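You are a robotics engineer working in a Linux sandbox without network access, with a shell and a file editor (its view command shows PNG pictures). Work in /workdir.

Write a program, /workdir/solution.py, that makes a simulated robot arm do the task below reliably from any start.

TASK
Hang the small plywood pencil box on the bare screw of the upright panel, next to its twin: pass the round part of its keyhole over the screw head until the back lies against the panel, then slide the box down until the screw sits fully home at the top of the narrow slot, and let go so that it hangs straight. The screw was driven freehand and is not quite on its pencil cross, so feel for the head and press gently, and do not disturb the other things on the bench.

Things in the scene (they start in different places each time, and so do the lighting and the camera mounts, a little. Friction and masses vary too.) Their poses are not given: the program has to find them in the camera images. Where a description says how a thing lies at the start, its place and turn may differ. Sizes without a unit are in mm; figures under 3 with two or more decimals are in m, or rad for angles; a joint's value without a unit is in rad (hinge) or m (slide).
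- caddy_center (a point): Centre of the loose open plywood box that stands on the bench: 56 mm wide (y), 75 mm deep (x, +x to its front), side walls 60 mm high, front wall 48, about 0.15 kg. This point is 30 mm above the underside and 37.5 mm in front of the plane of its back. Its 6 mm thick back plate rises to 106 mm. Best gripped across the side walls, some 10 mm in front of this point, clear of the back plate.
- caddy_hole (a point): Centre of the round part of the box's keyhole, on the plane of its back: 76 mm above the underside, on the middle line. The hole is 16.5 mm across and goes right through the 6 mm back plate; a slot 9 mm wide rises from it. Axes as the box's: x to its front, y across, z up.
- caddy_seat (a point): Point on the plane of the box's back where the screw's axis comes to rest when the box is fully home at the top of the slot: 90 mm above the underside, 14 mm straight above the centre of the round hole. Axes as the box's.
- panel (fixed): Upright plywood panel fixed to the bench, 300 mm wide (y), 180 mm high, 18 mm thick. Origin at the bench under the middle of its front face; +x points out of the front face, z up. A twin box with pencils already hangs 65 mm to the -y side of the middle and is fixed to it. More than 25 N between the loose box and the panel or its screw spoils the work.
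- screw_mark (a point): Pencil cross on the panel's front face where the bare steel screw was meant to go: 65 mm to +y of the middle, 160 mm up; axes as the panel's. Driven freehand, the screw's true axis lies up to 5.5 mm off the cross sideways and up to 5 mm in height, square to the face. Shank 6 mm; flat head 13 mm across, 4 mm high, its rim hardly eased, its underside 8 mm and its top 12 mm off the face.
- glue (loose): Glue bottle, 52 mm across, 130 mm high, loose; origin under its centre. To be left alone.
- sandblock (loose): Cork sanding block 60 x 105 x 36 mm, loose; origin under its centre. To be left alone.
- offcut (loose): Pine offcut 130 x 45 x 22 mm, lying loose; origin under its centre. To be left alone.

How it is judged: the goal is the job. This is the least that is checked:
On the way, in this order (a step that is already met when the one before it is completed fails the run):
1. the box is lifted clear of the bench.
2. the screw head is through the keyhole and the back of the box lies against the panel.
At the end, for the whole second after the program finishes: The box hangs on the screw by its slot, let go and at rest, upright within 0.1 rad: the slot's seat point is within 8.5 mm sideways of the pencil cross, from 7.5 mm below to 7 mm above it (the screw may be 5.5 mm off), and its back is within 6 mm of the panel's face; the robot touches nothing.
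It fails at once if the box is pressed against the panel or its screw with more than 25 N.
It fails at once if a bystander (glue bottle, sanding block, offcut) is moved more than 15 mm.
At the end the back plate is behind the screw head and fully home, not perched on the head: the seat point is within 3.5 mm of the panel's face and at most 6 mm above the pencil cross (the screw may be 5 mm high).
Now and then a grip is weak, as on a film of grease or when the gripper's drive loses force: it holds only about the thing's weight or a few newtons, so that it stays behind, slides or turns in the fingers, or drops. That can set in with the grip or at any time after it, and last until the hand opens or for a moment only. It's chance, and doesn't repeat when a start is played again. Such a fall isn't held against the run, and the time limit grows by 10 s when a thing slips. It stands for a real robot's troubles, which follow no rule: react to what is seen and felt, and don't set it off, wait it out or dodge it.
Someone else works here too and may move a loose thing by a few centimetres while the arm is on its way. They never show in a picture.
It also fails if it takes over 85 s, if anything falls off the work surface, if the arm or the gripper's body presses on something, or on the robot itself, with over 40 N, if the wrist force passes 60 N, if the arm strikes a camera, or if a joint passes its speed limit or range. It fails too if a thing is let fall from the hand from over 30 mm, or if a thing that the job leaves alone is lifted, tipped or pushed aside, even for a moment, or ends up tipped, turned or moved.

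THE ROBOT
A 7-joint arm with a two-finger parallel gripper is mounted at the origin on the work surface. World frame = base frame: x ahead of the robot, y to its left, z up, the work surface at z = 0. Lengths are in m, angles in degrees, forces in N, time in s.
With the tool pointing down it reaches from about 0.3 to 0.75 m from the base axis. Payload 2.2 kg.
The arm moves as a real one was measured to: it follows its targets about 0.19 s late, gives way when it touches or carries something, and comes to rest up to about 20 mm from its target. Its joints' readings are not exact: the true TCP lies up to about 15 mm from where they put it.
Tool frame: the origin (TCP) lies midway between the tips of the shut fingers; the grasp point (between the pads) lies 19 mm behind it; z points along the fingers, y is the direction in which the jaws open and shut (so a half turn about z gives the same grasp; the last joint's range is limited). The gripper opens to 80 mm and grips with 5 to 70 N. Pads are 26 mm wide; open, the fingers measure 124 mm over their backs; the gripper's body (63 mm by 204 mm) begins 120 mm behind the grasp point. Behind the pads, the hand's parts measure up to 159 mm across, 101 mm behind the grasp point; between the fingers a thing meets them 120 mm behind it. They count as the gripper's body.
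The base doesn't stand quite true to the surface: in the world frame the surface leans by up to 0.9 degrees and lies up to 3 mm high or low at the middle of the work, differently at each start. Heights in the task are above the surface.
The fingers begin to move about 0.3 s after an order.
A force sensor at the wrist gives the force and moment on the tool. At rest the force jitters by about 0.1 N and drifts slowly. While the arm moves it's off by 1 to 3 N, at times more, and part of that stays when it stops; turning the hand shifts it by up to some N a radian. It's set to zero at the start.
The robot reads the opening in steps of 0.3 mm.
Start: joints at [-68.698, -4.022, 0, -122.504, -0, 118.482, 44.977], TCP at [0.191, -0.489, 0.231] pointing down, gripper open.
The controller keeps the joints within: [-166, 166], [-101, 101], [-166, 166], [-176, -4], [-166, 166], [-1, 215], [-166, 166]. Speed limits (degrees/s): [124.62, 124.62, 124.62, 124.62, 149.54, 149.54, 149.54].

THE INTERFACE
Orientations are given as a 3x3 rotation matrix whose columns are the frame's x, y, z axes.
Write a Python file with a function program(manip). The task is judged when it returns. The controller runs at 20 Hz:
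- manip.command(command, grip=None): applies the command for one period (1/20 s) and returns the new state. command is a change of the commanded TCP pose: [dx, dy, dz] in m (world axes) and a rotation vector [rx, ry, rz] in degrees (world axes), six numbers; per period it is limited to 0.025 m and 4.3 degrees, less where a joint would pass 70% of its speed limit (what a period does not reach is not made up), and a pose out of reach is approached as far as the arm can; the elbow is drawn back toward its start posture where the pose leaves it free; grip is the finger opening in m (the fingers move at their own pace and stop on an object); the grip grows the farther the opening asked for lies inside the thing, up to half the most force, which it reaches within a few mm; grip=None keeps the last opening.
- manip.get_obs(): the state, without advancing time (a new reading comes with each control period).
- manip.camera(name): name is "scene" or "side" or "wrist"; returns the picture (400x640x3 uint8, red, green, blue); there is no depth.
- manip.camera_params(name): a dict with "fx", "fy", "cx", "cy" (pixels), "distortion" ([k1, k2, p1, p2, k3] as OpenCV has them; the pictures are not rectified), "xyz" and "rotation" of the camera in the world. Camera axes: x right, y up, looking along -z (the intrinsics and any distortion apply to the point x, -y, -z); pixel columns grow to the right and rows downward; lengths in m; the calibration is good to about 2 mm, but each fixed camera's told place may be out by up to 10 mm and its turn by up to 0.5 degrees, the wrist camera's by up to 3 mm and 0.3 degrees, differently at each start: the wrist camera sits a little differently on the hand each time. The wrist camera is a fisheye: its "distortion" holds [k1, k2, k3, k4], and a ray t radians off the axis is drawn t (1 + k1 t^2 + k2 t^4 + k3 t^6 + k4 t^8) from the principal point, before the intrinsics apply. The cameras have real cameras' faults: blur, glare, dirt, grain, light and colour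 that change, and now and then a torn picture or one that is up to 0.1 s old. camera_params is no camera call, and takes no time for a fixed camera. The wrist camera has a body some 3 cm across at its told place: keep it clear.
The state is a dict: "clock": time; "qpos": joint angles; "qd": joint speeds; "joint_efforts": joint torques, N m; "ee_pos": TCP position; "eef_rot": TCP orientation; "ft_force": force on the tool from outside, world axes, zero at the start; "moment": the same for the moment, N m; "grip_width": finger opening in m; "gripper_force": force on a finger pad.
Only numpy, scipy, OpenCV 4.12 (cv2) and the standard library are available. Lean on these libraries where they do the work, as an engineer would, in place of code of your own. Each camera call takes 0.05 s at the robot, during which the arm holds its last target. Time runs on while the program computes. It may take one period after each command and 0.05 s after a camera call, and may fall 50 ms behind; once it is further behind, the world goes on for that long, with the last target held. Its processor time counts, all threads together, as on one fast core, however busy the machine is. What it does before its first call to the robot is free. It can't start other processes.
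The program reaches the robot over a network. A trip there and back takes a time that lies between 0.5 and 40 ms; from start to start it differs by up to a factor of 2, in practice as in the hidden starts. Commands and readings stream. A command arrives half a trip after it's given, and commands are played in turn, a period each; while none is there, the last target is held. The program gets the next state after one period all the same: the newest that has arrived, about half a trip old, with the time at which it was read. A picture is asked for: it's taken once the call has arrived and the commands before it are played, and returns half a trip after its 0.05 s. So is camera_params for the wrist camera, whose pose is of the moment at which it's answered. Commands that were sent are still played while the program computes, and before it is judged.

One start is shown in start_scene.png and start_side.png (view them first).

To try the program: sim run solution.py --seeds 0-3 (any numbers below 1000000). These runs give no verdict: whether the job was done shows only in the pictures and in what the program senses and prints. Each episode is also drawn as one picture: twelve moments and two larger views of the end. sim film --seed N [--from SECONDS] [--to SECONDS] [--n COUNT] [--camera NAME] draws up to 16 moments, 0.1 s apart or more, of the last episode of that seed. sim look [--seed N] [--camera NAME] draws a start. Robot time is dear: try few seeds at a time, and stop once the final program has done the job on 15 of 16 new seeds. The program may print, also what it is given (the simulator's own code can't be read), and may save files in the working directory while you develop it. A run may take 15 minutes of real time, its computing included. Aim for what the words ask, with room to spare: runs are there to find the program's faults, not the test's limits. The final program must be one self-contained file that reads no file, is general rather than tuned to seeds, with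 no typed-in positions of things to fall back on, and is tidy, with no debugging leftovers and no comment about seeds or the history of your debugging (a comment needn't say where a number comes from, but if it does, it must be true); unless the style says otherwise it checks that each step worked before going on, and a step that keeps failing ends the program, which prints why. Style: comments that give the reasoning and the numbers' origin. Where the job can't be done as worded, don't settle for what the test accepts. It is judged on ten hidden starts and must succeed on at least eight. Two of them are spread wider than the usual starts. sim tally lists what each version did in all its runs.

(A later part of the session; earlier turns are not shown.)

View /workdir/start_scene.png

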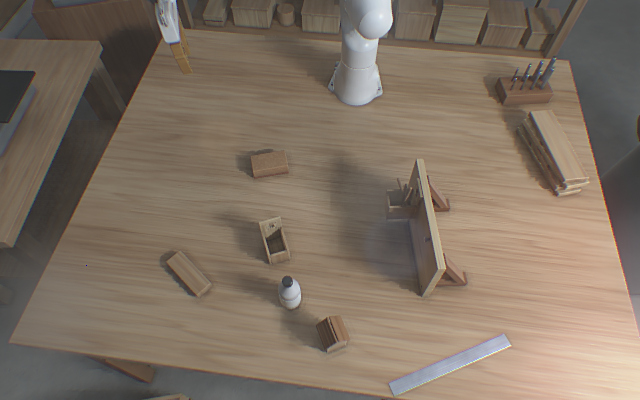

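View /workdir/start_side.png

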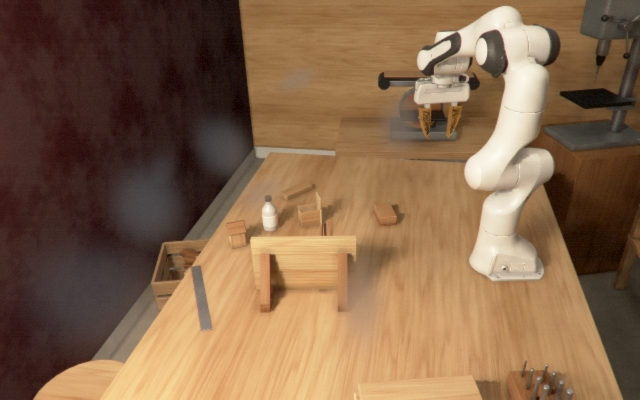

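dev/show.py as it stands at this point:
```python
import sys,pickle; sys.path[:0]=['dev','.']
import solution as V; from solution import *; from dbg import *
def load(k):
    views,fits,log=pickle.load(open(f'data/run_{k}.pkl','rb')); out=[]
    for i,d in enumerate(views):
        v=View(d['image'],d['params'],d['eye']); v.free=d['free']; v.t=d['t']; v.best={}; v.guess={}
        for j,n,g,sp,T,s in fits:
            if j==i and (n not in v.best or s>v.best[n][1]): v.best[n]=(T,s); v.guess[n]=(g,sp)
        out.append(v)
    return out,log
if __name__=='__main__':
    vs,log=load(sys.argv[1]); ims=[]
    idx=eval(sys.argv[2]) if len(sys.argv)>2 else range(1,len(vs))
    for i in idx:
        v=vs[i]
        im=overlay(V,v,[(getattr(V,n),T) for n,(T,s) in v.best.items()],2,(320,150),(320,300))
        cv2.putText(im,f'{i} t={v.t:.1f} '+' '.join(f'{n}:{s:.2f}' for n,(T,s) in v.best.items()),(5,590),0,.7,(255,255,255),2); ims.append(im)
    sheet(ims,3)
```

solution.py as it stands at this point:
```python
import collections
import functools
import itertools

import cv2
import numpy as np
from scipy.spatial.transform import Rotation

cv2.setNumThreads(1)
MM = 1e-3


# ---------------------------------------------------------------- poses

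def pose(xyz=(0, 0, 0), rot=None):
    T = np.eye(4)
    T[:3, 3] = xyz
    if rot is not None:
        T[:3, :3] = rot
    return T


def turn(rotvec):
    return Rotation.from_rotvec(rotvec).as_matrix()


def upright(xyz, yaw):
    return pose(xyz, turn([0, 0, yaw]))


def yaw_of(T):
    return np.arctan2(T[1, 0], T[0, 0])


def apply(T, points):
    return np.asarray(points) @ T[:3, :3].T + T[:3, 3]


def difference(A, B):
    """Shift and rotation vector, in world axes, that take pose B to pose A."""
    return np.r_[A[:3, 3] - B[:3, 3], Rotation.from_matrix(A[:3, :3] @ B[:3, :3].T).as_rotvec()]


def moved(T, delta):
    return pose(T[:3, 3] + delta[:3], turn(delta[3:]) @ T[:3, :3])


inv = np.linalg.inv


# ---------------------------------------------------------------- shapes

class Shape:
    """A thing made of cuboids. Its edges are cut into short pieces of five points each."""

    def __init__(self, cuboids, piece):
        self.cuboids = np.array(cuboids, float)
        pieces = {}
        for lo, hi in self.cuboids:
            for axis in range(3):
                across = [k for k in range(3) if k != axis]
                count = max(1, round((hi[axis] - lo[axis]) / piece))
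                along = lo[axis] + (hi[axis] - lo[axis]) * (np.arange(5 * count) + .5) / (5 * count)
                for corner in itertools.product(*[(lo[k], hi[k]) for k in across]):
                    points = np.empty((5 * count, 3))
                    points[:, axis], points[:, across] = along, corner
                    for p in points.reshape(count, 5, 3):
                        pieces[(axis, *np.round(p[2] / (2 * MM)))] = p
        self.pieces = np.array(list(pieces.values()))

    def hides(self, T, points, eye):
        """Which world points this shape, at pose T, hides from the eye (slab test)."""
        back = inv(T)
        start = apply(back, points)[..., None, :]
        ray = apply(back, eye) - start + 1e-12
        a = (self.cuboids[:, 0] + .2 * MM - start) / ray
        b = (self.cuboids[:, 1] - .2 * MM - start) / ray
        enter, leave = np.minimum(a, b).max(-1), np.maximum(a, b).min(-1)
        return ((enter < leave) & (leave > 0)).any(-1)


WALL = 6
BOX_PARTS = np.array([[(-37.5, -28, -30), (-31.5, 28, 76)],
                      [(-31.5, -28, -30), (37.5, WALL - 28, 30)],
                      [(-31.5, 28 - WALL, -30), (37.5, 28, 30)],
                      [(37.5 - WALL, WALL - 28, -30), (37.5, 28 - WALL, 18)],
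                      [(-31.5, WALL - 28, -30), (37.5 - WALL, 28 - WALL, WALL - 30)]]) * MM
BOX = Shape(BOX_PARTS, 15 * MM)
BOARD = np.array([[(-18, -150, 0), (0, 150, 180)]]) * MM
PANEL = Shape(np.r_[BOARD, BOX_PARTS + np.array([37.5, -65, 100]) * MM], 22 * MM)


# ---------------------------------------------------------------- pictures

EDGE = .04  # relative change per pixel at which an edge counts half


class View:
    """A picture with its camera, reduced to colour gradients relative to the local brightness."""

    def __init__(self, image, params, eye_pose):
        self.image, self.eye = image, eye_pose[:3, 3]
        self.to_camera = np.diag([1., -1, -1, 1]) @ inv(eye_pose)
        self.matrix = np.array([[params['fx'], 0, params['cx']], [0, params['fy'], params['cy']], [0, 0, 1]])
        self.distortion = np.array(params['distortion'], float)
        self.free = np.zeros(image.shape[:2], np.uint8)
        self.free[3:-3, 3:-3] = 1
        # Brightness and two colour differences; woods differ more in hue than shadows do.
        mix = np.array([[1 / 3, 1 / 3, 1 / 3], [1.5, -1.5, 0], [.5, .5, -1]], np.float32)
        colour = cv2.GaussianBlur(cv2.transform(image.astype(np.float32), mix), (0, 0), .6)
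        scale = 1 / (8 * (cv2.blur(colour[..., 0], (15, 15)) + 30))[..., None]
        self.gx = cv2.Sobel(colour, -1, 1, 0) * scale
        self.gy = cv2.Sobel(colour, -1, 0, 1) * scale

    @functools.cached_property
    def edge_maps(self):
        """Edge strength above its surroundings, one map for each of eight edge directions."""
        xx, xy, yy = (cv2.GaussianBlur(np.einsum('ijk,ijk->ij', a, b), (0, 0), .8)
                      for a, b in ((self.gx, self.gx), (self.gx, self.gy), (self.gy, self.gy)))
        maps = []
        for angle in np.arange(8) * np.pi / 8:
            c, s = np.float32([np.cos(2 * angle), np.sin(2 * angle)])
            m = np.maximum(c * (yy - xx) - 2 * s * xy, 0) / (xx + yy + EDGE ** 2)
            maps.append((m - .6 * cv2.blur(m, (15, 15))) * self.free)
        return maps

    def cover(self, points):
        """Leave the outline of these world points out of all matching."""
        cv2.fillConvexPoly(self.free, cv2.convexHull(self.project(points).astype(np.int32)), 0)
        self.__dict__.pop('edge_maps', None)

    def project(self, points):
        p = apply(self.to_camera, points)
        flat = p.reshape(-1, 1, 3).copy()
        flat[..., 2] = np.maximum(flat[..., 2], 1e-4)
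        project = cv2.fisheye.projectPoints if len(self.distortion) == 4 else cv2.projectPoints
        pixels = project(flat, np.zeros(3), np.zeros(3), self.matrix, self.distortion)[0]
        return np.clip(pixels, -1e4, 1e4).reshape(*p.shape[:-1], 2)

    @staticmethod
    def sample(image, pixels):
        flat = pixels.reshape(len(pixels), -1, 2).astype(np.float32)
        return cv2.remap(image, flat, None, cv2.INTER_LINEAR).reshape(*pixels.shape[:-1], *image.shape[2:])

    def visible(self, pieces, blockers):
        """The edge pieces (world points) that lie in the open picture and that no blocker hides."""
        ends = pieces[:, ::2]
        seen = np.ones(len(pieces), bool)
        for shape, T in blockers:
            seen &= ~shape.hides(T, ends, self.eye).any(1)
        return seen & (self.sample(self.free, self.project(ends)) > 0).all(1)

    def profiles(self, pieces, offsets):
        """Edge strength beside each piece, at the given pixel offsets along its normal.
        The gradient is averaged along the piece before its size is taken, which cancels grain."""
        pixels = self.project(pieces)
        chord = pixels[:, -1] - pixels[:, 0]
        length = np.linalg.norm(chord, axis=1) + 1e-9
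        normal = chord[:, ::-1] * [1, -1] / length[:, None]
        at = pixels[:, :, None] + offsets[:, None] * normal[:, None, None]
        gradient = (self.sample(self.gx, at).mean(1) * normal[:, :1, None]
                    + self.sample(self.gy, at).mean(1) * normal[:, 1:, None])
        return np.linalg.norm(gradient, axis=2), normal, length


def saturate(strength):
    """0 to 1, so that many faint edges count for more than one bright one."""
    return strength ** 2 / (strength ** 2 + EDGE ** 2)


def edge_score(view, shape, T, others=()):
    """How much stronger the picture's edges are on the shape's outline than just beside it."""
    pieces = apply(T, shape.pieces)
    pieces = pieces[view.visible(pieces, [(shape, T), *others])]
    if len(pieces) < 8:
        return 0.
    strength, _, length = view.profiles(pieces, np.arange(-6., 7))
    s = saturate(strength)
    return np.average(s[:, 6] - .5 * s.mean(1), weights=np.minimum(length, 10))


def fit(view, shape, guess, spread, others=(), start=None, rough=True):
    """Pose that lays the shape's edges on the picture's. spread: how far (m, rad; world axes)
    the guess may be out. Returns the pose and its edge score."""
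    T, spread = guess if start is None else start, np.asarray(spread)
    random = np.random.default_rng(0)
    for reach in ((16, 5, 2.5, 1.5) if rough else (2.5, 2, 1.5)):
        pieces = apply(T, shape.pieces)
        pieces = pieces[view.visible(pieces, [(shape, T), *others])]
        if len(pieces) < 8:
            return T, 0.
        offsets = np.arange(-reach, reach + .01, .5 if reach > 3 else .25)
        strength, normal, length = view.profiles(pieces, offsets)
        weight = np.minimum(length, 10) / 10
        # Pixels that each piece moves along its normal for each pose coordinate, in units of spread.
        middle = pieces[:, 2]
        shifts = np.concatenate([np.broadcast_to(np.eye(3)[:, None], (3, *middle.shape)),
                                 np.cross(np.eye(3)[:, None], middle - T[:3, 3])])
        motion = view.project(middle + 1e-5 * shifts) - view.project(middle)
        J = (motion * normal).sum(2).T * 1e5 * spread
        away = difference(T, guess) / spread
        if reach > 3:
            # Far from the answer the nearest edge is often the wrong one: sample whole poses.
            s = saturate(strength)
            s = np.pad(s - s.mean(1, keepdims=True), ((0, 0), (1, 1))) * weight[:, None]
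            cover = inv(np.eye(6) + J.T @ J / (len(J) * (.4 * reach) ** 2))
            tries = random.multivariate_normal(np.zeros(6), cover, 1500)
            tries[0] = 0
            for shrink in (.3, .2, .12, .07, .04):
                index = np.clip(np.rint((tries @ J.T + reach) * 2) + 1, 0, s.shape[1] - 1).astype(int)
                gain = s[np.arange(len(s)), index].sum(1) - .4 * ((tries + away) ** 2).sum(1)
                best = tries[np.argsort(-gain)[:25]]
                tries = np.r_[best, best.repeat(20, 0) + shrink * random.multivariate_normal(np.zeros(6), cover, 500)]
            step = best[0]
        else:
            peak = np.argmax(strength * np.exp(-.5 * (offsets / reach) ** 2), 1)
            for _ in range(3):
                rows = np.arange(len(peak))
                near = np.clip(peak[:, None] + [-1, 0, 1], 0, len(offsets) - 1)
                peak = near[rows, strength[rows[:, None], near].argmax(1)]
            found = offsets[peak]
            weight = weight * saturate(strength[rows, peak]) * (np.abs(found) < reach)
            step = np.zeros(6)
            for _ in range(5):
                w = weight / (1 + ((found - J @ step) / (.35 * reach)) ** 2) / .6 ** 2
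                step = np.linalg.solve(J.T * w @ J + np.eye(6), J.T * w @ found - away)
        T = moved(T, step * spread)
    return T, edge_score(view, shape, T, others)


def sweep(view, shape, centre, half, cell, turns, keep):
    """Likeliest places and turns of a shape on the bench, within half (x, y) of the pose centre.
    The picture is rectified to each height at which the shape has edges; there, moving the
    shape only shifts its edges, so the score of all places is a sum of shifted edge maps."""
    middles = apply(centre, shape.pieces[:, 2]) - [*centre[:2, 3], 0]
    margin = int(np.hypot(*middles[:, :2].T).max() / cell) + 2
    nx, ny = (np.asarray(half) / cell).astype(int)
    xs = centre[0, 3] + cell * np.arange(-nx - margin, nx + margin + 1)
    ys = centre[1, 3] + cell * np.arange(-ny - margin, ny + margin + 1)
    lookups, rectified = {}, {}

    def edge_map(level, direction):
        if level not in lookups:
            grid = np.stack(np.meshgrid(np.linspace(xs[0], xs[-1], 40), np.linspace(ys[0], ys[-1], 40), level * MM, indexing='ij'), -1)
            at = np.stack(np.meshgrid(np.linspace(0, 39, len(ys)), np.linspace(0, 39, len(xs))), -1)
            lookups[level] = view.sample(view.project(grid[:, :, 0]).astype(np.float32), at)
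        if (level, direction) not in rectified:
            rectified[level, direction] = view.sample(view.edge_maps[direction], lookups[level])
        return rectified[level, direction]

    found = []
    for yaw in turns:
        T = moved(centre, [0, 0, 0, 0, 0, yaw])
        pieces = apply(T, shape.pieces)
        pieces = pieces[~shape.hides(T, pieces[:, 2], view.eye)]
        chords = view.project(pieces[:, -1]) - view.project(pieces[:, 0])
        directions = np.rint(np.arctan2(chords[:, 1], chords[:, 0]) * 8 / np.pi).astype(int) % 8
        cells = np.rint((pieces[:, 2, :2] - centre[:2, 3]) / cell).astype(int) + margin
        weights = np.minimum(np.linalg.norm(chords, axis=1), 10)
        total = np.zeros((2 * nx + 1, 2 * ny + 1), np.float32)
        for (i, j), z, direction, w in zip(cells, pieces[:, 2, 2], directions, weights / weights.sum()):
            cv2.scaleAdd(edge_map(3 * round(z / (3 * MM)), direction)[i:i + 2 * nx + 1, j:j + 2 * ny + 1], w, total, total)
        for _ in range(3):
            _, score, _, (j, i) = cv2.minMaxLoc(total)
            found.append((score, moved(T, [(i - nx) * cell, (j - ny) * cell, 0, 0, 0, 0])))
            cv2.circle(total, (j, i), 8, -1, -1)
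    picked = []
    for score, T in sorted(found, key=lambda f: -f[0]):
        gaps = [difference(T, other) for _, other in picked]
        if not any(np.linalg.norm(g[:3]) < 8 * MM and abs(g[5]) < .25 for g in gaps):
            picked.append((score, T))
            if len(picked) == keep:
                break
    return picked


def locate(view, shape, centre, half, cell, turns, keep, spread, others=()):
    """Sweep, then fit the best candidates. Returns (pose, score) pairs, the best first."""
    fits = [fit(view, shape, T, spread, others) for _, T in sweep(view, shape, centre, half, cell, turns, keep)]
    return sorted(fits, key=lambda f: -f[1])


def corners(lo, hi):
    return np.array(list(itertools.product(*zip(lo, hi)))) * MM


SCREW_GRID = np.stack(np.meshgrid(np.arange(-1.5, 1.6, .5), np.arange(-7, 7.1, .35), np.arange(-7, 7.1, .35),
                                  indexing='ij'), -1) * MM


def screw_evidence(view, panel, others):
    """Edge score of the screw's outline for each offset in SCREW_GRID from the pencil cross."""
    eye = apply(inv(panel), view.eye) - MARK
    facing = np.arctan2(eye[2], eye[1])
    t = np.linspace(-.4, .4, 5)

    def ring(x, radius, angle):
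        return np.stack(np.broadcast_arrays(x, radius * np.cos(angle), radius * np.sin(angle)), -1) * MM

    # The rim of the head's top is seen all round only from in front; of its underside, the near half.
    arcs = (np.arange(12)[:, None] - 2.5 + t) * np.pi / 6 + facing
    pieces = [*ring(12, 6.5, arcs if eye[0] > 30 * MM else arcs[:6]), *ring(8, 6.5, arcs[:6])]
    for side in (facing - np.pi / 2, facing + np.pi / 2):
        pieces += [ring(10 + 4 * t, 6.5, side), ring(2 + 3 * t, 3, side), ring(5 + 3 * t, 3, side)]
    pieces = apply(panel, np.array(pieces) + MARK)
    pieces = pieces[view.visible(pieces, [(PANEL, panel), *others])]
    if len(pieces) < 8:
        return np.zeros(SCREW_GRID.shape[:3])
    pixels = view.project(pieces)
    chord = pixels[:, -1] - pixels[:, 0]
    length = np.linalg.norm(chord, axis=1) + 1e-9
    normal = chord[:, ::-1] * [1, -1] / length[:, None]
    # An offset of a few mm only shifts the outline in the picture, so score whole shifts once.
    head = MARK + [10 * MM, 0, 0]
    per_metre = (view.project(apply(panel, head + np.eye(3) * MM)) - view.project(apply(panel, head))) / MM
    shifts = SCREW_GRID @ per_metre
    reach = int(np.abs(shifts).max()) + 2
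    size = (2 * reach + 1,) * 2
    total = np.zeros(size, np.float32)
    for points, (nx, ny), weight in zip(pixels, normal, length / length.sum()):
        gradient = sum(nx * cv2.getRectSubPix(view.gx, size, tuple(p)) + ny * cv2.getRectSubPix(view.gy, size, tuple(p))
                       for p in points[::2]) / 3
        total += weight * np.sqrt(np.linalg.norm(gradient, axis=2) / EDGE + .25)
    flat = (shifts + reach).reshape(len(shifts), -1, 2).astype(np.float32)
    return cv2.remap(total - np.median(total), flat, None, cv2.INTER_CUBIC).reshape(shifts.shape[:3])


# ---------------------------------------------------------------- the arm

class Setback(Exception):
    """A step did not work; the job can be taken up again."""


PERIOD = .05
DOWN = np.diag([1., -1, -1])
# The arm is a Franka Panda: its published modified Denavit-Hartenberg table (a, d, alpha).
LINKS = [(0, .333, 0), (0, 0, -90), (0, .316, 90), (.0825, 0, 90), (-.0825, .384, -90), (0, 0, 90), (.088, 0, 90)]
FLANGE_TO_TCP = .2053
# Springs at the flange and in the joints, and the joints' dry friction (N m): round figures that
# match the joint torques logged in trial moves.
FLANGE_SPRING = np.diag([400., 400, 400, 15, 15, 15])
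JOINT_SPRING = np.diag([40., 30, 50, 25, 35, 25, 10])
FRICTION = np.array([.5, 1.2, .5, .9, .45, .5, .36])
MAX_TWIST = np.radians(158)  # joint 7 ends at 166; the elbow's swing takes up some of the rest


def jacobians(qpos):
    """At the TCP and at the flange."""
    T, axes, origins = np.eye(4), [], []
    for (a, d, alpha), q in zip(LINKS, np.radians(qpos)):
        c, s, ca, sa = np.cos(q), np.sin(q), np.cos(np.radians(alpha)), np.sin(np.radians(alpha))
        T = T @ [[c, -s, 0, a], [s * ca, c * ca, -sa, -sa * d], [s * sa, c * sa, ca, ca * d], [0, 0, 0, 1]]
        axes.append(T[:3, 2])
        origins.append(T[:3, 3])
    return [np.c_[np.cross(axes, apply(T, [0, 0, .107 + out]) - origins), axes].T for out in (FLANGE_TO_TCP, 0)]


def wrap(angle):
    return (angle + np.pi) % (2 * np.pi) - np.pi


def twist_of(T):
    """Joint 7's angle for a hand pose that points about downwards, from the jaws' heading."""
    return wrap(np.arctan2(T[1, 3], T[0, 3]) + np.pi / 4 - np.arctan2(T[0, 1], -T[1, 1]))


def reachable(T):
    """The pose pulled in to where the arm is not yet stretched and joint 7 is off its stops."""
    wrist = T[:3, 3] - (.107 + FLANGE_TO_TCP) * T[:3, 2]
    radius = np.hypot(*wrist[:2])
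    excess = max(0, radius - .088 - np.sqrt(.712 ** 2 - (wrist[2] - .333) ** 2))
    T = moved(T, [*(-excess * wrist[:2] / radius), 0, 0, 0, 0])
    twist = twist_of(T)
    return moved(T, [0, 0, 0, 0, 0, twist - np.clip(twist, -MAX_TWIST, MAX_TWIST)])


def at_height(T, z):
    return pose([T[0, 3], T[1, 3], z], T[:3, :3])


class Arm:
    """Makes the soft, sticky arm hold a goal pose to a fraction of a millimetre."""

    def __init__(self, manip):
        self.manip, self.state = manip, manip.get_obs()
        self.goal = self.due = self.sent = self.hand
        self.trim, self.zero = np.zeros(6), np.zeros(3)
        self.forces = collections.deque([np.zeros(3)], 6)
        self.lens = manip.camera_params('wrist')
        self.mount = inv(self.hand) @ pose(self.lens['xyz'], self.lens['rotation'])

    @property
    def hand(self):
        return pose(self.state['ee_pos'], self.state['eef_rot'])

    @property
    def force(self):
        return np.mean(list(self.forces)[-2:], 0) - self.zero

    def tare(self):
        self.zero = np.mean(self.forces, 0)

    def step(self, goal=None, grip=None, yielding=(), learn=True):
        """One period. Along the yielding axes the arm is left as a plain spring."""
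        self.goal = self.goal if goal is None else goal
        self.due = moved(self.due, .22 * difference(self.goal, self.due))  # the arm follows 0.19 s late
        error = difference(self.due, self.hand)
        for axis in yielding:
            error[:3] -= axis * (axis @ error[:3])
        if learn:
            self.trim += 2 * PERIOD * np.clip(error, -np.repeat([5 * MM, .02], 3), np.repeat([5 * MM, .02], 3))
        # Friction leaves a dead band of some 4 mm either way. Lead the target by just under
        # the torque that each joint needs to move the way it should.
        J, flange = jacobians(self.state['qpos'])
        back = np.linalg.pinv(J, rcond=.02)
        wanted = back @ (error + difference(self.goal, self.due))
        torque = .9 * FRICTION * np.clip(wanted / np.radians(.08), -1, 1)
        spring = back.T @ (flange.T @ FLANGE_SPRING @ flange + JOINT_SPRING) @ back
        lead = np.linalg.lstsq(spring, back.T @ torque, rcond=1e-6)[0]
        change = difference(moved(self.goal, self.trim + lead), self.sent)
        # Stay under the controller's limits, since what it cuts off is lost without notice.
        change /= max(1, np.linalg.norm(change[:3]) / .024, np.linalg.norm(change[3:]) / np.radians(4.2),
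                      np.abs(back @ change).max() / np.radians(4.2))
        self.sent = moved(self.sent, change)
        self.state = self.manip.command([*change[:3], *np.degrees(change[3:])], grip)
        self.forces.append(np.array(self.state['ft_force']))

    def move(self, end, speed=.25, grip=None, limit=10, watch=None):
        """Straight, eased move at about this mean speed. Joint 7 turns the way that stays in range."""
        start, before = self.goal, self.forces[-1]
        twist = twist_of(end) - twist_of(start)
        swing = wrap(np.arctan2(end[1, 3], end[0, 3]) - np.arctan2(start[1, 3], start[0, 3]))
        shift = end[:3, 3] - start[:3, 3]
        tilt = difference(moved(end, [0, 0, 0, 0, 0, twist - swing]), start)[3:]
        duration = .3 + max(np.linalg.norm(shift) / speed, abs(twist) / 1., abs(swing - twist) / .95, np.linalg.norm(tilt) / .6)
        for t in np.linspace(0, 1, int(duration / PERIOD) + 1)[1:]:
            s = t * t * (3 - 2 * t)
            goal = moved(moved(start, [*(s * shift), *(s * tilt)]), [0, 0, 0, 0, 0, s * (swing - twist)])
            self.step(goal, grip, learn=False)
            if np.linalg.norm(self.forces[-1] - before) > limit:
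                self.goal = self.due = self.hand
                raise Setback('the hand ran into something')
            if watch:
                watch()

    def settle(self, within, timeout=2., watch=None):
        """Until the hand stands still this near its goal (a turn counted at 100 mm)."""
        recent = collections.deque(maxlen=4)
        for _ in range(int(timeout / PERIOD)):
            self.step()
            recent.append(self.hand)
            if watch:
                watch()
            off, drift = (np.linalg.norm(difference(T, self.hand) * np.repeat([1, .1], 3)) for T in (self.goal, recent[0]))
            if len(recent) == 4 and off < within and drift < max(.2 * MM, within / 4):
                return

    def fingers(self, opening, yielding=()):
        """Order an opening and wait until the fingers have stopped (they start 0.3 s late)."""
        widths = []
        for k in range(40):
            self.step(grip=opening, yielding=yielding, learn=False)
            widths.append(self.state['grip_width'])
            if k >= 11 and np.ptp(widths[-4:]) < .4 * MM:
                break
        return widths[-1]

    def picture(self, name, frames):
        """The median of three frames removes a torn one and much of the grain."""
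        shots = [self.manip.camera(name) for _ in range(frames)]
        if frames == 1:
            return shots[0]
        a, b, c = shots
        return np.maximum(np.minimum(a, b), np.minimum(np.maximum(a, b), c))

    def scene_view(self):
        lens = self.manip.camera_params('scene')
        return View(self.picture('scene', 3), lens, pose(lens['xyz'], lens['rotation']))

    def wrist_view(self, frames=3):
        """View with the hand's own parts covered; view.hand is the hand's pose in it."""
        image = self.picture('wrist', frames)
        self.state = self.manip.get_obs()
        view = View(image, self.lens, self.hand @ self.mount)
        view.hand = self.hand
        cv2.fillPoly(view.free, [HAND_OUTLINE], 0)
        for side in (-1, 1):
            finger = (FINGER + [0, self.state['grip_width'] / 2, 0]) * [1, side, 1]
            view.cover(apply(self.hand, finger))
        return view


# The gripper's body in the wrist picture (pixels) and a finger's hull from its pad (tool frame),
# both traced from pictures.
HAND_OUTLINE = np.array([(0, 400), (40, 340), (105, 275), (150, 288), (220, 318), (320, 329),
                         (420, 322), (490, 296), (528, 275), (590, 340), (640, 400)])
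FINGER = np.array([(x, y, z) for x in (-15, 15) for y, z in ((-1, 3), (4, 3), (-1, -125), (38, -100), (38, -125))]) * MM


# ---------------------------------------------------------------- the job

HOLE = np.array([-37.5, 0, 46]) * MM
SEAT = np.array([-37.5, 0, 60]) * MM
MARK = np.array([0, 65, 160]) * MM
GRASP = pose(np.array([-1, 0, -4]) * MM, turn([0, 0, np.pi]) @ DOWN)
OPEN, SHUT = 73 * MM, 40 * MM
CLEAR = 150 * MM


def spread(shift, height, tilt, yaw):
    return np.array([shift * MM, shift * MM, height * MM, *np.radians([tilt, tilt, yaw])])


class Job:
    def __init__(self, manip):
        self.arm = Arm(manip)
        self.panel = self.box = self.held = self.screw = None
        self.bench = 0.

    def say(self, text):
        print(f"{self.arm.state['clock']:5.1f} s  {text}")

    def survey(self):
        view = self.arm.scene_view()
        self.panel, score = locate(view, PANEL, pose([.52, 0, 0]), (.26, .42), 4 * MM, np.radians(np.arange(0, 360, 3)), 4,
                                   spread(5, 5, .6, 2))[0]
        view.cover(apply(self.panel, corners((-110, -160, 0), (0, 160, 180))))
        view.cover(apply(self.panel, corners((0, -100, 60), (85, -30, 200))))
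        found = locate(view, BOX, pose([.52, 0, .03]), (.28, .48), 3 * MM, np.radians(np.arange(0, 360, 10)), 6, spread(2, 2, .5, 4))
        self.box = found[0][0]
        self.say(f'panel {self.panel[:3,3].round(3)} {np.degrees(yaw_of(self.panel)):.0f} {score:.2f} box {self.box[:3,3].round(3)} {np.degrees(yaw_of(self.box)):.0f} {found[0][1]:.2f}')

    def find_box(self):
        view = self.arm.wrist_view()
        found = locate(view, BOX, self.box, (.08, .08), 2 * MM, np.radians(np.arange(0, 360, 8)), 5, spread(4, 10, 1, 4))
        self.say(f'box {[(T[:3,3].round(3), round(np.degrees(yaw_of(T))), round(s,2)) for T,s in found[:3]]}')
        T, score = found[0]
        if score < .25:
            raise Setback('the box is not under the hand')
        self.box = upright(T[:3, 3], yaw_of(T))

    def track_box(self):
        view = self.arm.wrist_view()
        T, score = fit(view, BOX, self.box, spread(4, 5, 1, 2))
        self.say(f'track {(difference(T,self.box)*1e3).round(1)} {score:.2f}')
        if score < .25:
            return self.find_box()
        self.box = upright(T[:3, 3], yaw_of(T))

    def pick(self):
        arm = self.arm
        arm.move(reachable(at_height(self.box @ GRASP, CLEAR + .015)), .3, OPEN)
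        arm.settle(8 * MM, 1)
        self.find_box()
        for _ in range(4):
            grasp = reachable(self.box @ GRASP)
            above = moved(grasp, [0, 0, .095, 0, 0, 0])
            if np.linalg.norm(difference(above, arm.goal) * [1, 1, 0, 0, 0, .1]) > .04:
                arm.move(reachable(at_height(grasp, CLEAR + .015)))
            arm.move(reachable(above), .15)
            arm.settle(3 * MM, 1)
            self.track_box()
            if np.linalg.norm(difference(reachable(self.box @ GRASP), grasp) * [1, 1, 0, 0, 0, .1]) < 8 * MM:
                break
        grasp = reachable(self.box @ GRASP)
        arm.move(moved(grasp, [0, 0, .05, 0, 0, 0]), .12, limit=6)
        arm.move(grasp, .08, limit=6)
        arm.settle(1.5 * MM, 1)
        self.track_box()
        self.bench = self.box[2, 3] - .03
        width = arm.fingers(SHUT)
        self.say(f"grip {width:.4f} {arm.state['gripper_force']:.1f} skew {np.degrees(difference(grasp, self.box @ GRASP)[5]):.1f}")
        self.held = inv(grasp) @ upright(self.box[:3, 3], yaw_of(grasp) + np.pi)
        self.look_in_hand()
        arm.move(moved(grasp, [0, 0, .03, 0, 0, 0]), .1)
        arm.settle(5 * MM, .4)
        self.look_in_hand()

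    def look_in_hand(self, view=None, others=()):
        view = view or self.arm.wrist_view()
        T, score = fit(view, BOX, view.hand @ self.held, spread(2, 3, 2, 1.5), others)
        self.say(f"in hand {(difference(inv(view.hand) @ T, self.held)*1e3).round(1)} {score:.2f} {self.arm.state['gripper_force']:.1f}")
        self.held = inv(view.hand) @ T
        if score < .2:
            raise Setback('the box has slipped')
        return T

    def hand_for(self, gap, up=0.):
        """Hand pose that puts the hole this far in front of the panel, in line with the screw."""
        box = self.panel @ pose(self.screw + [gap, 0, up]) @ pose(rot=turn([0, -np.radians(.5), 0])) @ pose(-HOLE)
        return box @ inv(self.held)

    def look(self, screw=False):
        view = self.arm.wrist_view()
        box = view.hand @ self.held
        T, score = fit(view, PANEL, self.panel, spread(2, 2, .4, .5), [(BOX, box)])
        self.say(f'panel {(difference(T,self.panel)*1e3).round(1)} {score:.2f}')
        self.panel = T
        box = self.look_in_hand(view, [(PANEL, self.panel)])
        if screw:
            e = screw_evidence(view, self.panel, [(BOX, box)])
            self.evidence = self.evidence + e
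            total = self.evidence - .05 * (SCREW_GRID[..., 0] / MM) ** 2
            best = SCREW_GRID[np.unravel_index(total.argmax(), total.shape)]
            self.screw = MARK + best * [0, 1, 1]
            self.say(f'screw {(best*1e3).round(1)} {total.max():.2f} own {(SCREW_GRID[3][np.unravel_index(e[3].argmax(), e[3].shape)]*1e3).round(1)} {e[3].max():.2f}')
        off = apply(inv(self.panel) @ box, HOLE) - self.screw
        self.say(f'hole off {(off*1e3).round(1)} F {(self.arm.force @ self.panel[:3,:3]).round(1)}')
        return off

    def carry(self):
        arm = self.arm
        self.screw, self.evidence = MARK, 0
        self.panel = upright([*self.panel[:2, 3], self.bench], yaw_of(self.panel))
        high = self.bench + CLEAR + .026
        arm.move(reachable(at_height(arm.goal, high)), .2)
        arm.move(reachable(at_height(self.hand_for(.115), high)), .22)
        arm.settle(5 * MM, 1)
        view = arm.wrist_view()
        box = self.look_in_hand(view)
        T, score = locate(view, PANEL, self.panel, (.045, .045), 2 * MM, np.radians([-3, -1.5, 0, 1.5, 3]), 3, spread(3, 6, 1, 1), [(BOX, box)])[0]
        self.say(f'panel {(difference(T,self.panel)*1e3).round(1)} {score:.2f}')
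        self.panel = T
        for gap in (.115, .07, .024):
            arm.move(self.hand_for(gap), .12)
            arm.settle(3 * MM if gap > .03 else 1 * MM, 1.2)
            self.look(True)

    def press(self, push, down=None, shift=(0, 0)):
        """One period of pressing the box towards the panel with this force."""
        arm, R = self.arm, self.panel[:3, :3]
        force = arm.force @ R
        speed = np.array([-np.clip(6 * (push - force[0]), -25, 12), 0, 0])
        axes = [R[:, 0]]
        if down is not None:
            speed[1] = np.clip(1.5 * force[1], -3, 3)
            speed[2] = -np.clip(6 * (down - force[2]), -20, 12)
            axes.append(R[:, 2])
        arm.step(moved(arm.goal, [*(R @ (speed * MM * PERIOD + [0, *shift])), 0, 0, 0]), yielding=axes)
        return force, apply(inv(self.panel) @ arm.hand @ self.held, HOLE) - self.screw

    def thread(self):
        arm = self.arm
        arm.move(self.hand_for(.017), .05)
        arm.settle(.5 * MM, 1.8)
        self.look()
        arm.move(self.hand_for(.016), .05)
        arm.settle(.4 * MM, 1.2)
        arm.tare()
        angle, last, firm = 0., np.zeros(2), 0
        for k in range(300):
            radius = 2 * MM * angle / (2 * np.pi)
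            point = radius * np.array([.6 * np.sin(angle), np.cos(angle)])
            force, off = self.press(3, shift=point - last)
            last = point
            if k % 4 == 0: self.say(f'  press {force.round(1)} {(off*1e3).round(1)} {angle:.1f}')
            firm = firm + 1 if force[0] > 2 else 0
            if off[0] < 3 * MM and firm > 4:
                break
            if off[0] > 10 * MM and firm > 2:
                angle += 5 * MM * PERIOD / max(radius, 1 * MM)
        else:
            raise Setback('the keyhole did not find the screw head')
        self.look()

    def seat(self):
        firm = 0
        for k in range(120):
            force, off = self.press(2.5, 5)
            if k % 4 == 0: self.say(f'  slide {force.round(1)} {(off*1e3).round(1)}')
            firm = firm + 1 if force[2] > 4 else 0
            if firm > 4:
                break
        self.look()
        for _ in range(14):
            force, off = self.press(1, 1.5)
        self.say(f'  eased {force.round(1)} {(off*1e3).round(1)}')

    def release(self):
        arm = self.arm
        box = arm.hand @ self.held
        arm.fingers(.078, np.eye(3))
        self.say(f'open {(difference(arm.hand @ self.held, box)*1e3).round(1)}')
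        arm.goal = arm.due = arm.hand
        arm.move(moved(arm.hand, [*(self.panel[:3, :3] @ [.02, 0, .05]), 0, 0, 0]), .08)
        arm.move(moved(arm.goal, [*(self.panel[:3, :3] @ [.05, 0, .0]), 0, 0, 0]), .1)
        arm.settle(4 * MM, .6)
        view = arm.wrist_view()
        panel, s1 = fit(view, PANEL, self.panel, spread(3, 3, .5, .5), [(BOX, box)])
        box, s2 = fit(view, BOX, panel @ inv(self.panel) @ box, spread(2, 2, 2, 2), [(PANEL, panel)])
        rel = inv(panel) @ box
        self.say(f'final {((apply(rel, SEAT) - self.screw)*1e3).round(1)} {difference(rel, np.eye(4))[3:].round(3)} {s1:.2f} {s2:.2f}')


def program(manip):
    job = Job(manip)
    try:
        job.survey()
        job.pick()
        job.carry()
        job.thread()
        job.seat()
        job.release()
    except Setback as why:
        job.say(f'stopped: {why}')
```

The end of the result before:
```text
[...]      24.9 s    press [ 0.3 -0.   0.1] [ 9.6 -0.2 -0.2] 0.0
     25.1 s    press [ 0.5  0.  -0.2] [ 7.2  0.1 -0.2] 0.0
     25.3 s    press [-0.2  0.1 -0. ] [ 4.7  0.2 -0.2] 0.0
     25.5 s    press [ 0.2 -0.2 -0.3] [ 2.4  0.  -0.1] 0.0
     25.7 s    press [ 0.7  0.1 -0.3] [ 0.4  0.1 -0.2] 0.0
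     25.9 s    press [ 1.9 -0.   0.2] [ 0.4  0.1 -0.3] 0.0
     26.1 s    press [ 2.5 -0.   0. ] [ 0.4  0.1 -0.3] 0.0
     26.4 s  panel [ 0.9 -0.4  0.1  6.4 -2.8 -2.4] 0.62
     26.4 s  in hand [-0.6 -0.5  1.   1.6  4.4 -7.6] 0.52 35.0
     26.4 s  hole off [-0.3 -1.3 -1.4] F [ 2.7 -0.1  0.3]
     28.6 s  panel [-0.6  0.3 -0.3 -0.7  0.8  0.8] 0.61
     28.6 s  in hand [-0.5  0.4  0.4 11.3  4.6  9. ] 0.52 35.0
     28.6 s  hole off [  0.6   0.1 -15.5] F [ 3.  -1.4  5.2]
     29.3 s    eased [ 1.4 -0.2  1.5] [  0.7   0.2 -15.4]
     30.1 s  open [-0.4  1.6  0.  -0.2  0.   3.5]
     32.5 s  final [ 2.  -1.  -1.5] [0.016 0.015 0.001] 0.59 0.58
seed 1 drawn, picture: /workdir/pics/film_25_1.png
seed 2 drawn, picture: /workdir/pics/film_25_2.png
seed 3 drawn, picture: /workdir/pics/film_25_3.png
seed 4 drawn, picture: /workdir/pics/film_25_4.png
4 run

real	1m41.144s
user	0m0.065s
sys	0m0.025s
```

```bash
cd /workdir; cat > dev/t3.py <<'E'
import sys,glob; sys.path[:0]=['dev','.']
from show import *
np.set_printoptions(precision=2,suppress=True,linewidth=170)
B=Shape(BOARD,.022); ims=[]
for f in sorted(glob.glob('data/run_*')):
    vs,log=load(f[9:-4]); print(f)
    for i in (6,7,8,9,13):
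        v=vs[i]; P=v.best['PANEL'][0]; box=v.best['BOX'][0]; tw=P@pose([.0375,-.065,.1])
        P2,s=fit(v,B,P,spread(2,2,1,1),[(BOX,box),(BOX,tw)],rough=False)
        P2,s=fit(v,B,P2,spread(2,2,1,1),[(BOX,box),(BOX,tw)],rough=False)
        t2,s2=fit(v,BOX,P2@pose([.0375,-.065,.1]),spread(1,.3,.1,.1),[(B,P2)],rough=False)
        print(i,'board-only screw shift',(apply(inv(P)@P2,MARK)-MARK)*1e3,'twin',((inv(P2)@t2)[:3,3]*1e3-[37.5,-65,100]),round(s,2),round(s2,2))
        if i in(7,8,9):
            e=screw_evidence(v,P,[(BOX,box)]); 
            if i==7: off=SCREW_GRID[3][np.unravel_index(e[3].argmax(),e[3].shape)]
            c=v.project(apply(P,MARK+off+[.006,0,0])); s=8
            im=cv2.resize(v.image[...,::-1],None,fx=s,fy=s,interpolation=cv2.INTER_CUBIC)
            a=np.linspace(0,6.28,24)
            pts=np.concatenate([np.c_[a*0+x,r*np.cos(a),r*np.sin(a)] for x,r in((12,6.5),(8,6.5),(0,3))])*MM+MARK+off
            pts=np.r_[pts,[(0,.065+y,.18) for y in np.linspace(-.02,.02,20)],[(0,.065+y,.16) for y in np.linspace(-.02,.02,10)]]
            for q in v.project(apply(P,pts)): cv2.circle(im,tuple(int(x) for x in (q+.5)*s),1,(0,0,255),-1)
            ims.append(cv2.getRectSubPix(im,(380,380),tuple(float(x) for x in c*s)))
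sheet([ims[3*j+i] for i in range(3) for j in range(5)],5)
E
python3 dev/t3.py
```

View /workdir/m.png

```text
data/run_2136143.pkl
6 board-only screw shift [-0.67  0.73 -1.52] twin [ 0.37 -0.45 -0.04] 0.64 0.49
7 board-only screw shift [-0.64  0.95 -0.96] twin [ 0.67 -0.92 -0.07] 0.66 0.51
8 board-only screw shift [-0.58  1.95 -1.96] twin [ 0.58 -2.11  0.04] 0.61 0.47
9 board-only screw shift [ 0.08  3.65 -1.75] twin [ 0.14 -1.96  0.09] 0.62 0.41
13 board-only screw shift [-0.32  1.34 -1.61] twin [ 0.68 -1.19  0.06] 0.7 0.45
data/run_2171008.pkl
6 board-only screw shift [-0.04 -0.61 -0.  ] twin [ 1.29 -0.65  0.08] 0.6 0.5
7 board-only screw shift [-0.46 -0.02 -0.57] twin [ 1.13 -1.05  0.19] 0.66 0.54
8 board-only screw shift [-0.85  2.11 -2.82] twin [ 1.01 -2.59  0.19] 0.62 0.5
9 board-only screw shift [ 0.12 -0.24  1.35] twin [ 0.41  0.14 -0.04] 0.57 0.58
13 board-only screw shift [-0.27  0.56 -0.96] twin [ 0.87 -0.78 -0.01] 0.63 0.51
data/run_2182490.pkl
6 board-only screw shift [-0.28 -0.03 -0.45] twin [ 1.   -0.39 -0.04] 0.62 0.52
7 board-only screw shift [-0.12 -0.74 -0.02] twin [ 1.03  0.36 -0.15] 0.58 0.5
8 board-only screw shift [-0.49  1.36 -1.46] twin [ 1.06 -1.68 -0.  ] 0.65 0.53
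9 board-only screw shift [-0.07 -2.44  1.19] twin [ 0.82  1.4  -0.22] 0.7 0.55
13 board-only screw shift [-0.16  0.62 -0.63] twin [ 0.81 -0.65 -0.08] 0.66 0.52
data/run_2185317.pkl
6 board-only screw shift [ 0.11 -0.53  0.29] twin [ 0.93 -0.15 -0.04] 0.66 0.42
7 board-only screw shift [ 0.44 -1.25  0.74] twin [ 0.89  0.69 -0.18] 0.69 0.49
8 board-only screw shift [-0.82  2.77 -2.86] twin [ 0.97 -2.81  0.14] 0.69 0.48
9 board-only screw shift [-0.01  0.39 -0.47] twin [ 0.44 -0.27 -0.02] 0.69 0.57
13 board-only screw shift [-0.33  1.52 -1.61] twin [ 0.81 -1.21 -0.01] 0.68 0.49
data/run_2218342.pkl
6 board-only screw shift [-0.13 -0.72 -0.26] twin [ 1.35  0.11 -0.05] 0.63 0.56
7 board-only screw shift [-0.14 -0.63 -0.02] twin [ 1.18  0.3  -0.19] 0.65 0.57
8 board-only screw shift [-0.66  1.31 -1.47] twin [ 0.9  -1.66 -0.05] 0.62 0.54
9 board-only screw shift [ 0.02 -0.05  0.17] twin [ 0.24 -0.1  -0.1 ] 0.67 0.58
13 board-only screw shift [-0.21  0.09 -0.52] twin [ 1.   -0.49 -0.06] 0.65 0.55
```

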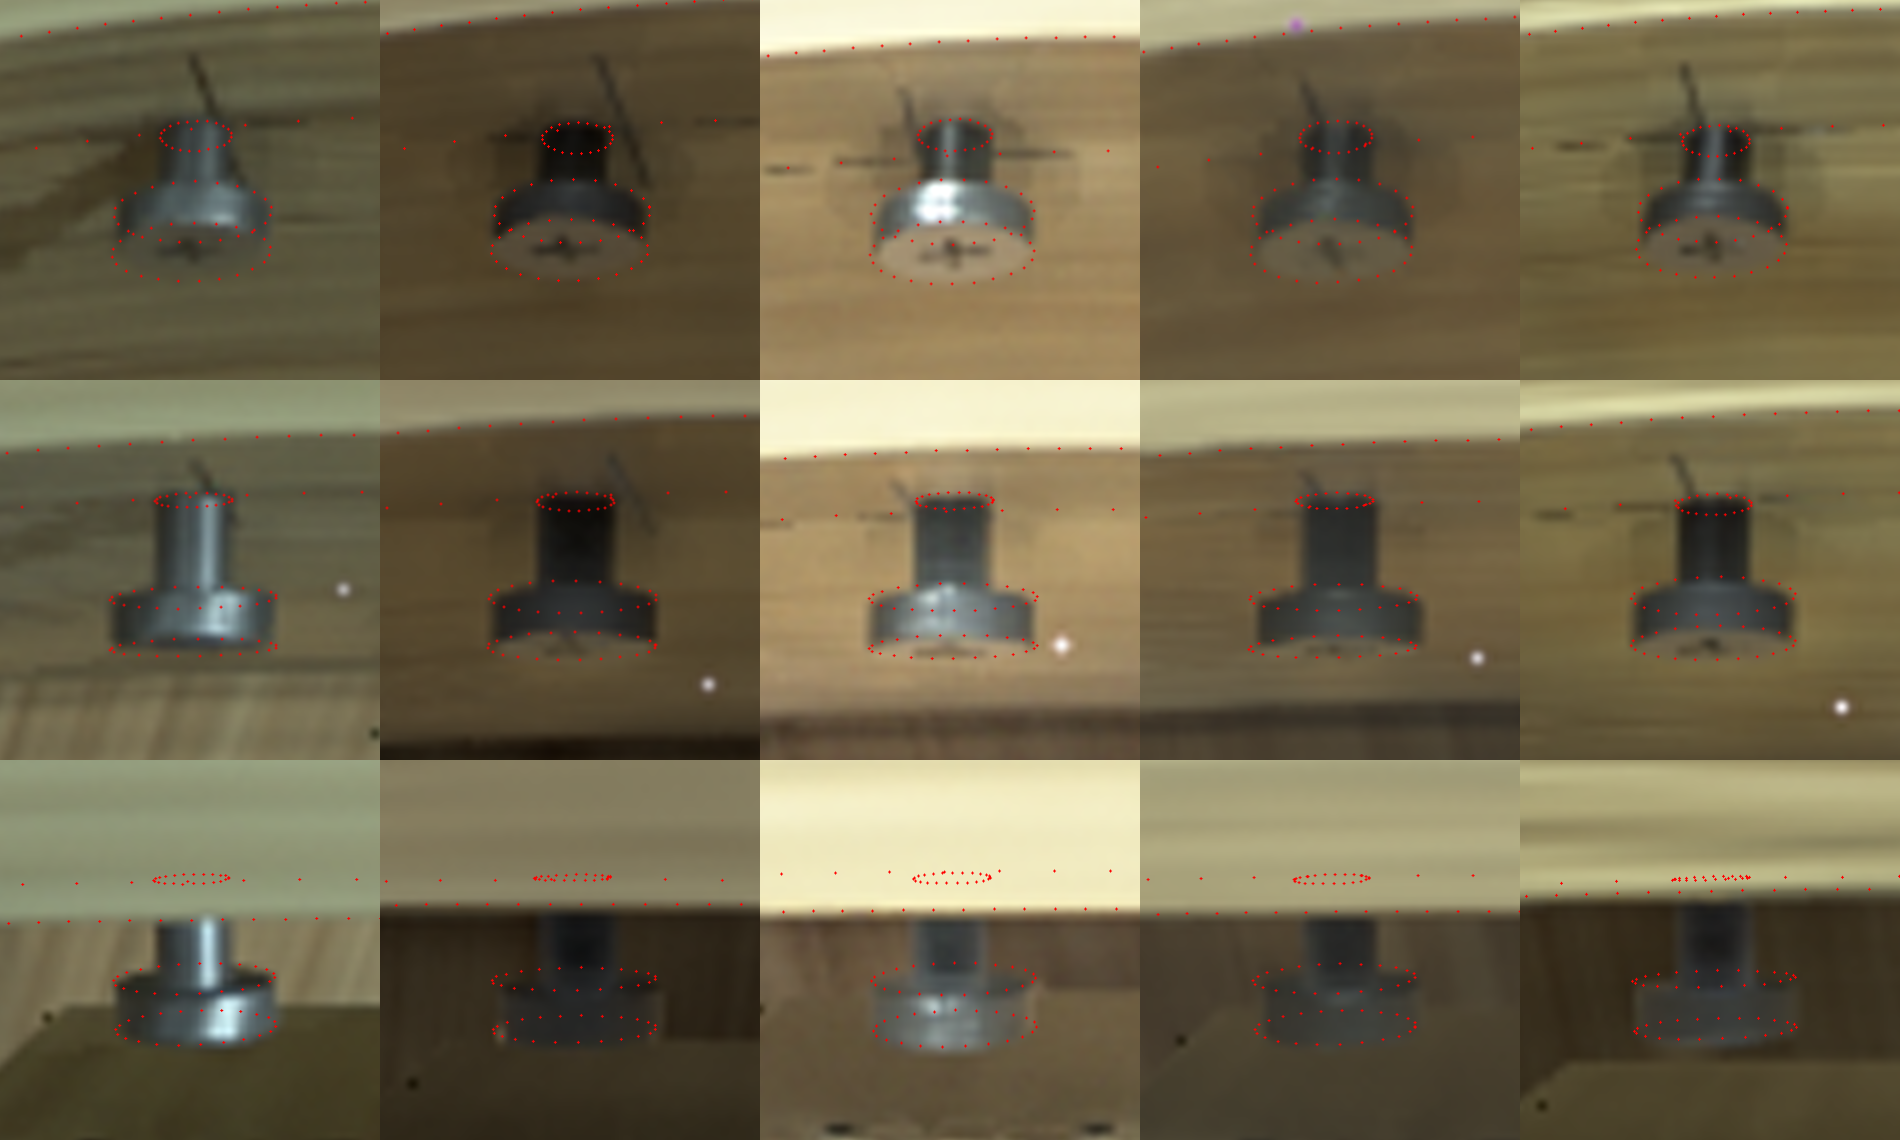

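```bash
cd /workdir; python3 - <<'E'
s=open('solution.py').read()
s=s.replace("np.array([37.5, -65, 100])","np.array([38.5, -65, 100])")
s=s.replace("return np.linalg.norm(gradient, axis=2), normal, length","return np.linalg.norm(gradient, axis=2), gradient[..., 0], normal, length")
s=s.replace("strength, _, length = view.profiles","strength, _, _, length = view.profiles")
s=s.replace("strength, normal, length = view.profiles","strength, brightening, normal, length = view.profiles")
old=s[s.index("            step = np.zeros(6)\n"):s.index("        T = moved(T, step * spread)")]
s=s.replace(old,'''            # Blur shifts an edge towards its dark side; how far is a seventh unknown.
            J = np.c_[J, BLOOM * np.tanh(brightening[rows, peak] / BS)]
            step, away = np.zeros(7), np.r_[away, 0]
            for _ in range(5):
                w = weight / (1 + ((found - J @ step) / (.35 * reach)) ** 2) / SIG ** 2
                step = np.linalg.solve(J.T * w @ J + np.eye(7), J.T * w @ found - away)
''').replace("T = moved(T, step * spread)","T = moved(T, step[:6] * spread)").replace("EDGE = .04","BLOOM=.5;BS=.15;SIG=.6\nEDGE = .04")
open('solution.py','w').write(s)
E
cat > dev/t4.py <<'E'
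import sys,glob; sys.path[:0]=['dev','.']
from show import *
np.set_printoptions(precision=1,suppress=True,linewidth=200)
runs=[load(f[9:-4]) for f in sorted(glob.glob('data/run_*'))]
for V.BLOOM,V.BS,V.SIG in ((0,.15,.6),(.5,.15,.6),(.5,.05,.6),(1,.3,.6),(.5,.15,1)):
  print(V.BLOOM,V.BS,V.SIG)
  for vs,log in runs:
    P=vs[6].best['PANEL'][0]; held=inv(pose(vs[5].eye,(np.diag([1,-1,-1,1])@vs[5].to_camera)[:3,:3].T))@vs[5].best['BOX'][0]; ev=0; ps=[];hs=[];own=[]
    for i in range(7,14):
        v=vs[i]; C=inv(np.diag([1,-1,-1,1])@v.to_camera); box=C@held if i<13 else v.best['BOX'][0]
        P,s=fit(v,PANEL,P,spread(2,2,.4,.5),[(BOX,box)])
        box,s=fit(v,BOX,box,spread(2,3,2,1.5),[(PANEL,P)]); held=inv(C)@box
        if i<10:
            e=screw_evidence(v,P,[(BOX,box)]); ev=ev+e; t=ev-.05*(SCREW_GRID[...,0]/MM)**2; sc=MARK+SCREW_GRID[np.unravel_index(t.argmax(),t.shape)]*[0,1,1]
            own.append(SCREW_GRID[3][np.unravel_index(e[3].argmax(),e[3].shape)][2]*1e3)
        ps.append(apply(P,MARK)); hs.append(apply(held,HOLE))
        if i==10: P10,h10=P,held
        if i==12: r12=apply(inv(P)@box,SEAT)-sc; r10=apply(inv(P10)@C@h10,SEAT)-sc
    ps=np.array(ps)*1e3;hs=np.array(hs)[:-1]*1e3
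    print('  pz',ps[:,2]-ps[:,2].mean(),'hz',hs[:,2]-hs[:,2].mean(),np.array(own),'seat@10',r10*1e3,'@12',r12*1e3,'fin',(apply(inv(P)@box,SEAT)-sc)*1e3)
E
python3 dev/t4.py
```

```text
0 0.15 0.6
  pz [-0.9 -0.9 -1.   0.1  1.2  1.6 -0.1] hz [-0.4 -0.5 -0.3 -0.1  0.5  0.8] [-2.1 -4.9  1.7] seat@10 [-1.4  1.1  0.4] @12 [-0.7 -0.5 -0.1] fin [ 0.6  1.2 -0.1]
  pz [-2.  -0.7 -0.1  0.9  1.1  1.  -0.2] hz [ 0.5  0.3 -0.4  0.3  0.2 -1. ] [-1.8 -2.8  1.7] seat@10 [-1.5  0.4 -2. ] @12 [-1.9  1.3 -3.4] fin [ 0.7  0.5 -1.1]
  pz [-0.3 -0.2  0.3  0.1  0.3  0.5 -0.7] hz [ 1.2  1.   0.4  0.1 -1.1 -1.6] [3.5 3.8 6.3] seat@10 [-1.   0.5 -1.6] @12 [ 1.   0.1 -3.6] fin [ 0.9  0.6 -2.8]
  pz [-0.6 -0.3  0.1  0.5  0.5  0.3 -0.6] hz [ 0.4  0.5  0.3 -0.1  0.1 -1.1] [1.7 1.  1.7] seat@10 [-1.1  0.1 -0.4] @12 [-1.5  0.5 -1.6] fin [ 1.6  0.6 -0.8]
  pz [-1.  -0.2 -0.5  0.3  0.6  1.  -0.3] hz [ 0.6  0.9  0.4  0.2 -0.8 -1.3] [-1.8 -2.8  1.7] seat@10 [ 0.1 -0.5 -1.9] @12 [ 0.8  0.3 -3.7] fin [ 3.4 -1.3 -2.7]
0.5 0.15 0.6
  pz [-1.2 -0.7 -0.7  0.3  1.4  1.  -0.1] hz [-0.3 -0.5 -0.1 -0.2  0.2  0.8] [-2.1 -3.9  1.4] seat@10 [-1.4  1.1 -0.2] @12 [-0.6 -0.1  0.2] fin [0.6 1.3 0.2]
  pz [-1.9 -1.3  0.   1.1  1.2  1.  -0.2] hz [ 0.7  0.7 -0.4  0.1  0.  -1.1] [-1.8 -1.8 -0. ] seat@10 [-1.5  0.3 -1.2] @12 [-2.   1.1 -2.5] fin [ 0.7  0.6 -0.4]
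  pz [-0.3 -0.4  0.2  0.2  0.4  0.5 -0.7] hz [ 0.9  0.7  0.4  0.2 -0.8 -1.5] [3.5 4.5 6.3] seat@10 [-1.   0.2 -2.1] @12 [ 1.  -0.5 -3.8] fin [ 0.9  0.2 -3.3]
  pz [-0.6 -0.6  0.2  0.4  0.6  0.4 -0.5] hz [ 0.4  0.6  0.6 -0.  -0.2 -1.3] [1.7 1.7 1.4] seat@10 [-1.2 -0.1 -0.8] @12 [-1.5  0.2 -2.3] fin [ 1.7  0.3 -1.8]
  pz [-1.  -0.4 -0.3  0.4  0.8  1.  -0.4] hz [ 0.3  0.7  0.3  0.2 -0.7 -0.8] [-1.8 -2.5  1.7] seat@10 [ 0.2 -0.2 -1.7] @12 [ 0.4  0.7 -3. ] fin [ 3.4 -1.3 -2.7]
0.5 0.05 0.6
  pz [-1.2 -0.8 -0.6  0.2  1.4  1.  -0.1] hz [-0.8 -0.9 -0.2 -0.1  0.5  1.5] [-2.1 -3.9  1.7] seat@10 [-1.6  1.2  0.3] @12 [-1.1  0.4  1.2] fin [ 0.6  1.4 -0.4]
  pz [-2.  -1.2 -0.2  1.1  1.3  1.2 -0.2] hz [ 0.7  0.6 -0.2  0.2 -0.1 -1.3] [-1.4 -2.5  2.4] seat@10 [-1.6  0.3 -2.1] @12 [-1.6  1.  -3.8] fin [ 0.7  0.6 -1.2]
  pz [-0.2 -0.4  0.2  0.1  0.4  0.5 -0.7] hz [ 1.   0.8  0.5  0.4 -1.1 -1.7] [3.5 4.5 6.3] seat@10 [-1.   0.3 -1.9] @12 [ 1.1 -0.5 -4. ] fin [ 0.9  0.2 -3.4]
  pz [-0.7 -0.7  0.3  0.5  0.7  0.4 -0.6] hz [ 0.2  0.5  0.5 -0.1 -0.  -1.1] [1.7 1.7 1.7] seat@10 [-1.2 -0.3 -0.9] @12 [-1.5  0.2 -2.2] fin [ 1.6  0.3 -1.7]
  pz [-0.8 -0.3 -0.2  0.5  0.9  0.3 -0.4] hz [ 0.5  0.7  0.3  0.3 -0.7 -1.2] [-1.8 -2.5  1.4] seat@10 [ 0.2 -0.3 -1.3] @12 [ 0.7  1.  -2.3] fin [ 3.4 -1.3 -2.2]
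1 0.3 0.6
  pz [-1.2 -0.7 -0.8  0.3  1.4  1.  -0. ] hz [-0.5 -0.8 -0.3  0.2  0.5  0.9] [-2.1 -4.2  1.4] seat@10 [-1.6  1.3  0.7] @12 [-2.6  0.3  0.4] fin [0.6 1.2 0.1]
  pz [-1.9 -1.3  0.1  1.   1.2  1.1 -0.2] hz [ 0.7  0.6 -0.4  0.2 -0.1 -1. ] [-1.8 -1.8 -0. ] seat@10 [-1.5  0.4 -1. ] @12 [-1.9  1.3 -2.6] fin [ 0.7  0.5 -0.3]
  pz [-0.2 -0.4  0.2  0.2  0.4  0.5 -0.7] hz [ 1.   0.8  0.3  0.2 -1.  -1.4] [3.5 4.9 6.3] seat@10 [-1.   0.4 -2.1] @12 [ 1.  -0.5 -3.8] fin [ 0.9  0.2 -3.3]
  pz [-0.6 -0.7  0.2  0.5  0.7  0.5 -0.6] hz [ 0.   0.6  0.7 -0.1 -0.  -1.2] [1.7 1.4 1.7] seat@10 [-1.2 -0.1 -1. ] @12 [-1.5  0.3 -2.3] fin [ 1.7  0.5 -1.5]
  pz [-1.  -0.4 -0.4  0.3  0.7  1.  -0.3] hz [-0.   0.5  0.1  0.  -0.3 -0.3] [-1.8 -2.5  1.7] seat@10 [ 0.2 -0.3 -1.3] @12 [ 0.3  0.6 -2.1] fin [ 3.3 -1.3 -2.6]
0.5 0.15 1
  pz [-1.3 -1.  -0.9  0.2  1.1  1.2  0.6] hz [-0.3 -0.4 -0.2 -0.   0.3  0.5] [-2.1 -5.6  1.7] seat@10 [-1.5  1.2  0.4] @12 [-0.6  0.   0.1] fin [ 0.6  1.  -0. ]
  pz [-1.5 -0.9 -0.7  0.4  1.   1.3  0.6] hz [ 0.5  0.4 -0.3  0.2  0.1 -0.9] [-1.8 -2.5  3.5] seat@10 [-1.6  0.8 -0.6] @12 [-1.9  0.9 -2.7] fin [ 0.7  0.9 -1.3]
  pz [-0.1 -0.4  0.1  0.1  0.3  0.4 -0.4] hz [ 0.9  0.7  0.3 -0.  -0.8 -1.1] [3.5 3.8 6.3] seat@10 [-1.   0.4 -1.6] @12 [ 0.7 -0.1 -2.8] fin [ 0.9  0.4 -3.1]
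  pz [-0.3 -0.3 -0.1  0.2  0.4  0.4 -0.2] hz [ 0.2  0.3  0.4 -0.  -0.  -0.8] [1.4 1.7 2.8] seat@10 [-1.3  0.3  0.2] @12 [-1.7  0.4 -1.1] fin [ 1.7  0.7 -1.2]
  pz [-0.4 -0.1 -0.2  0.3  0.2  0.3 -0.1] hz [ 0.1  0.4  0.1  0.1 -0.3 -0.3] [-1.8 -2.5  1.7] seat@10 [ 0.2 -0.3 -1.1] @12 [-0.   0.6 -1.4] fin [ 3.4 -1.4 -2.4]
```

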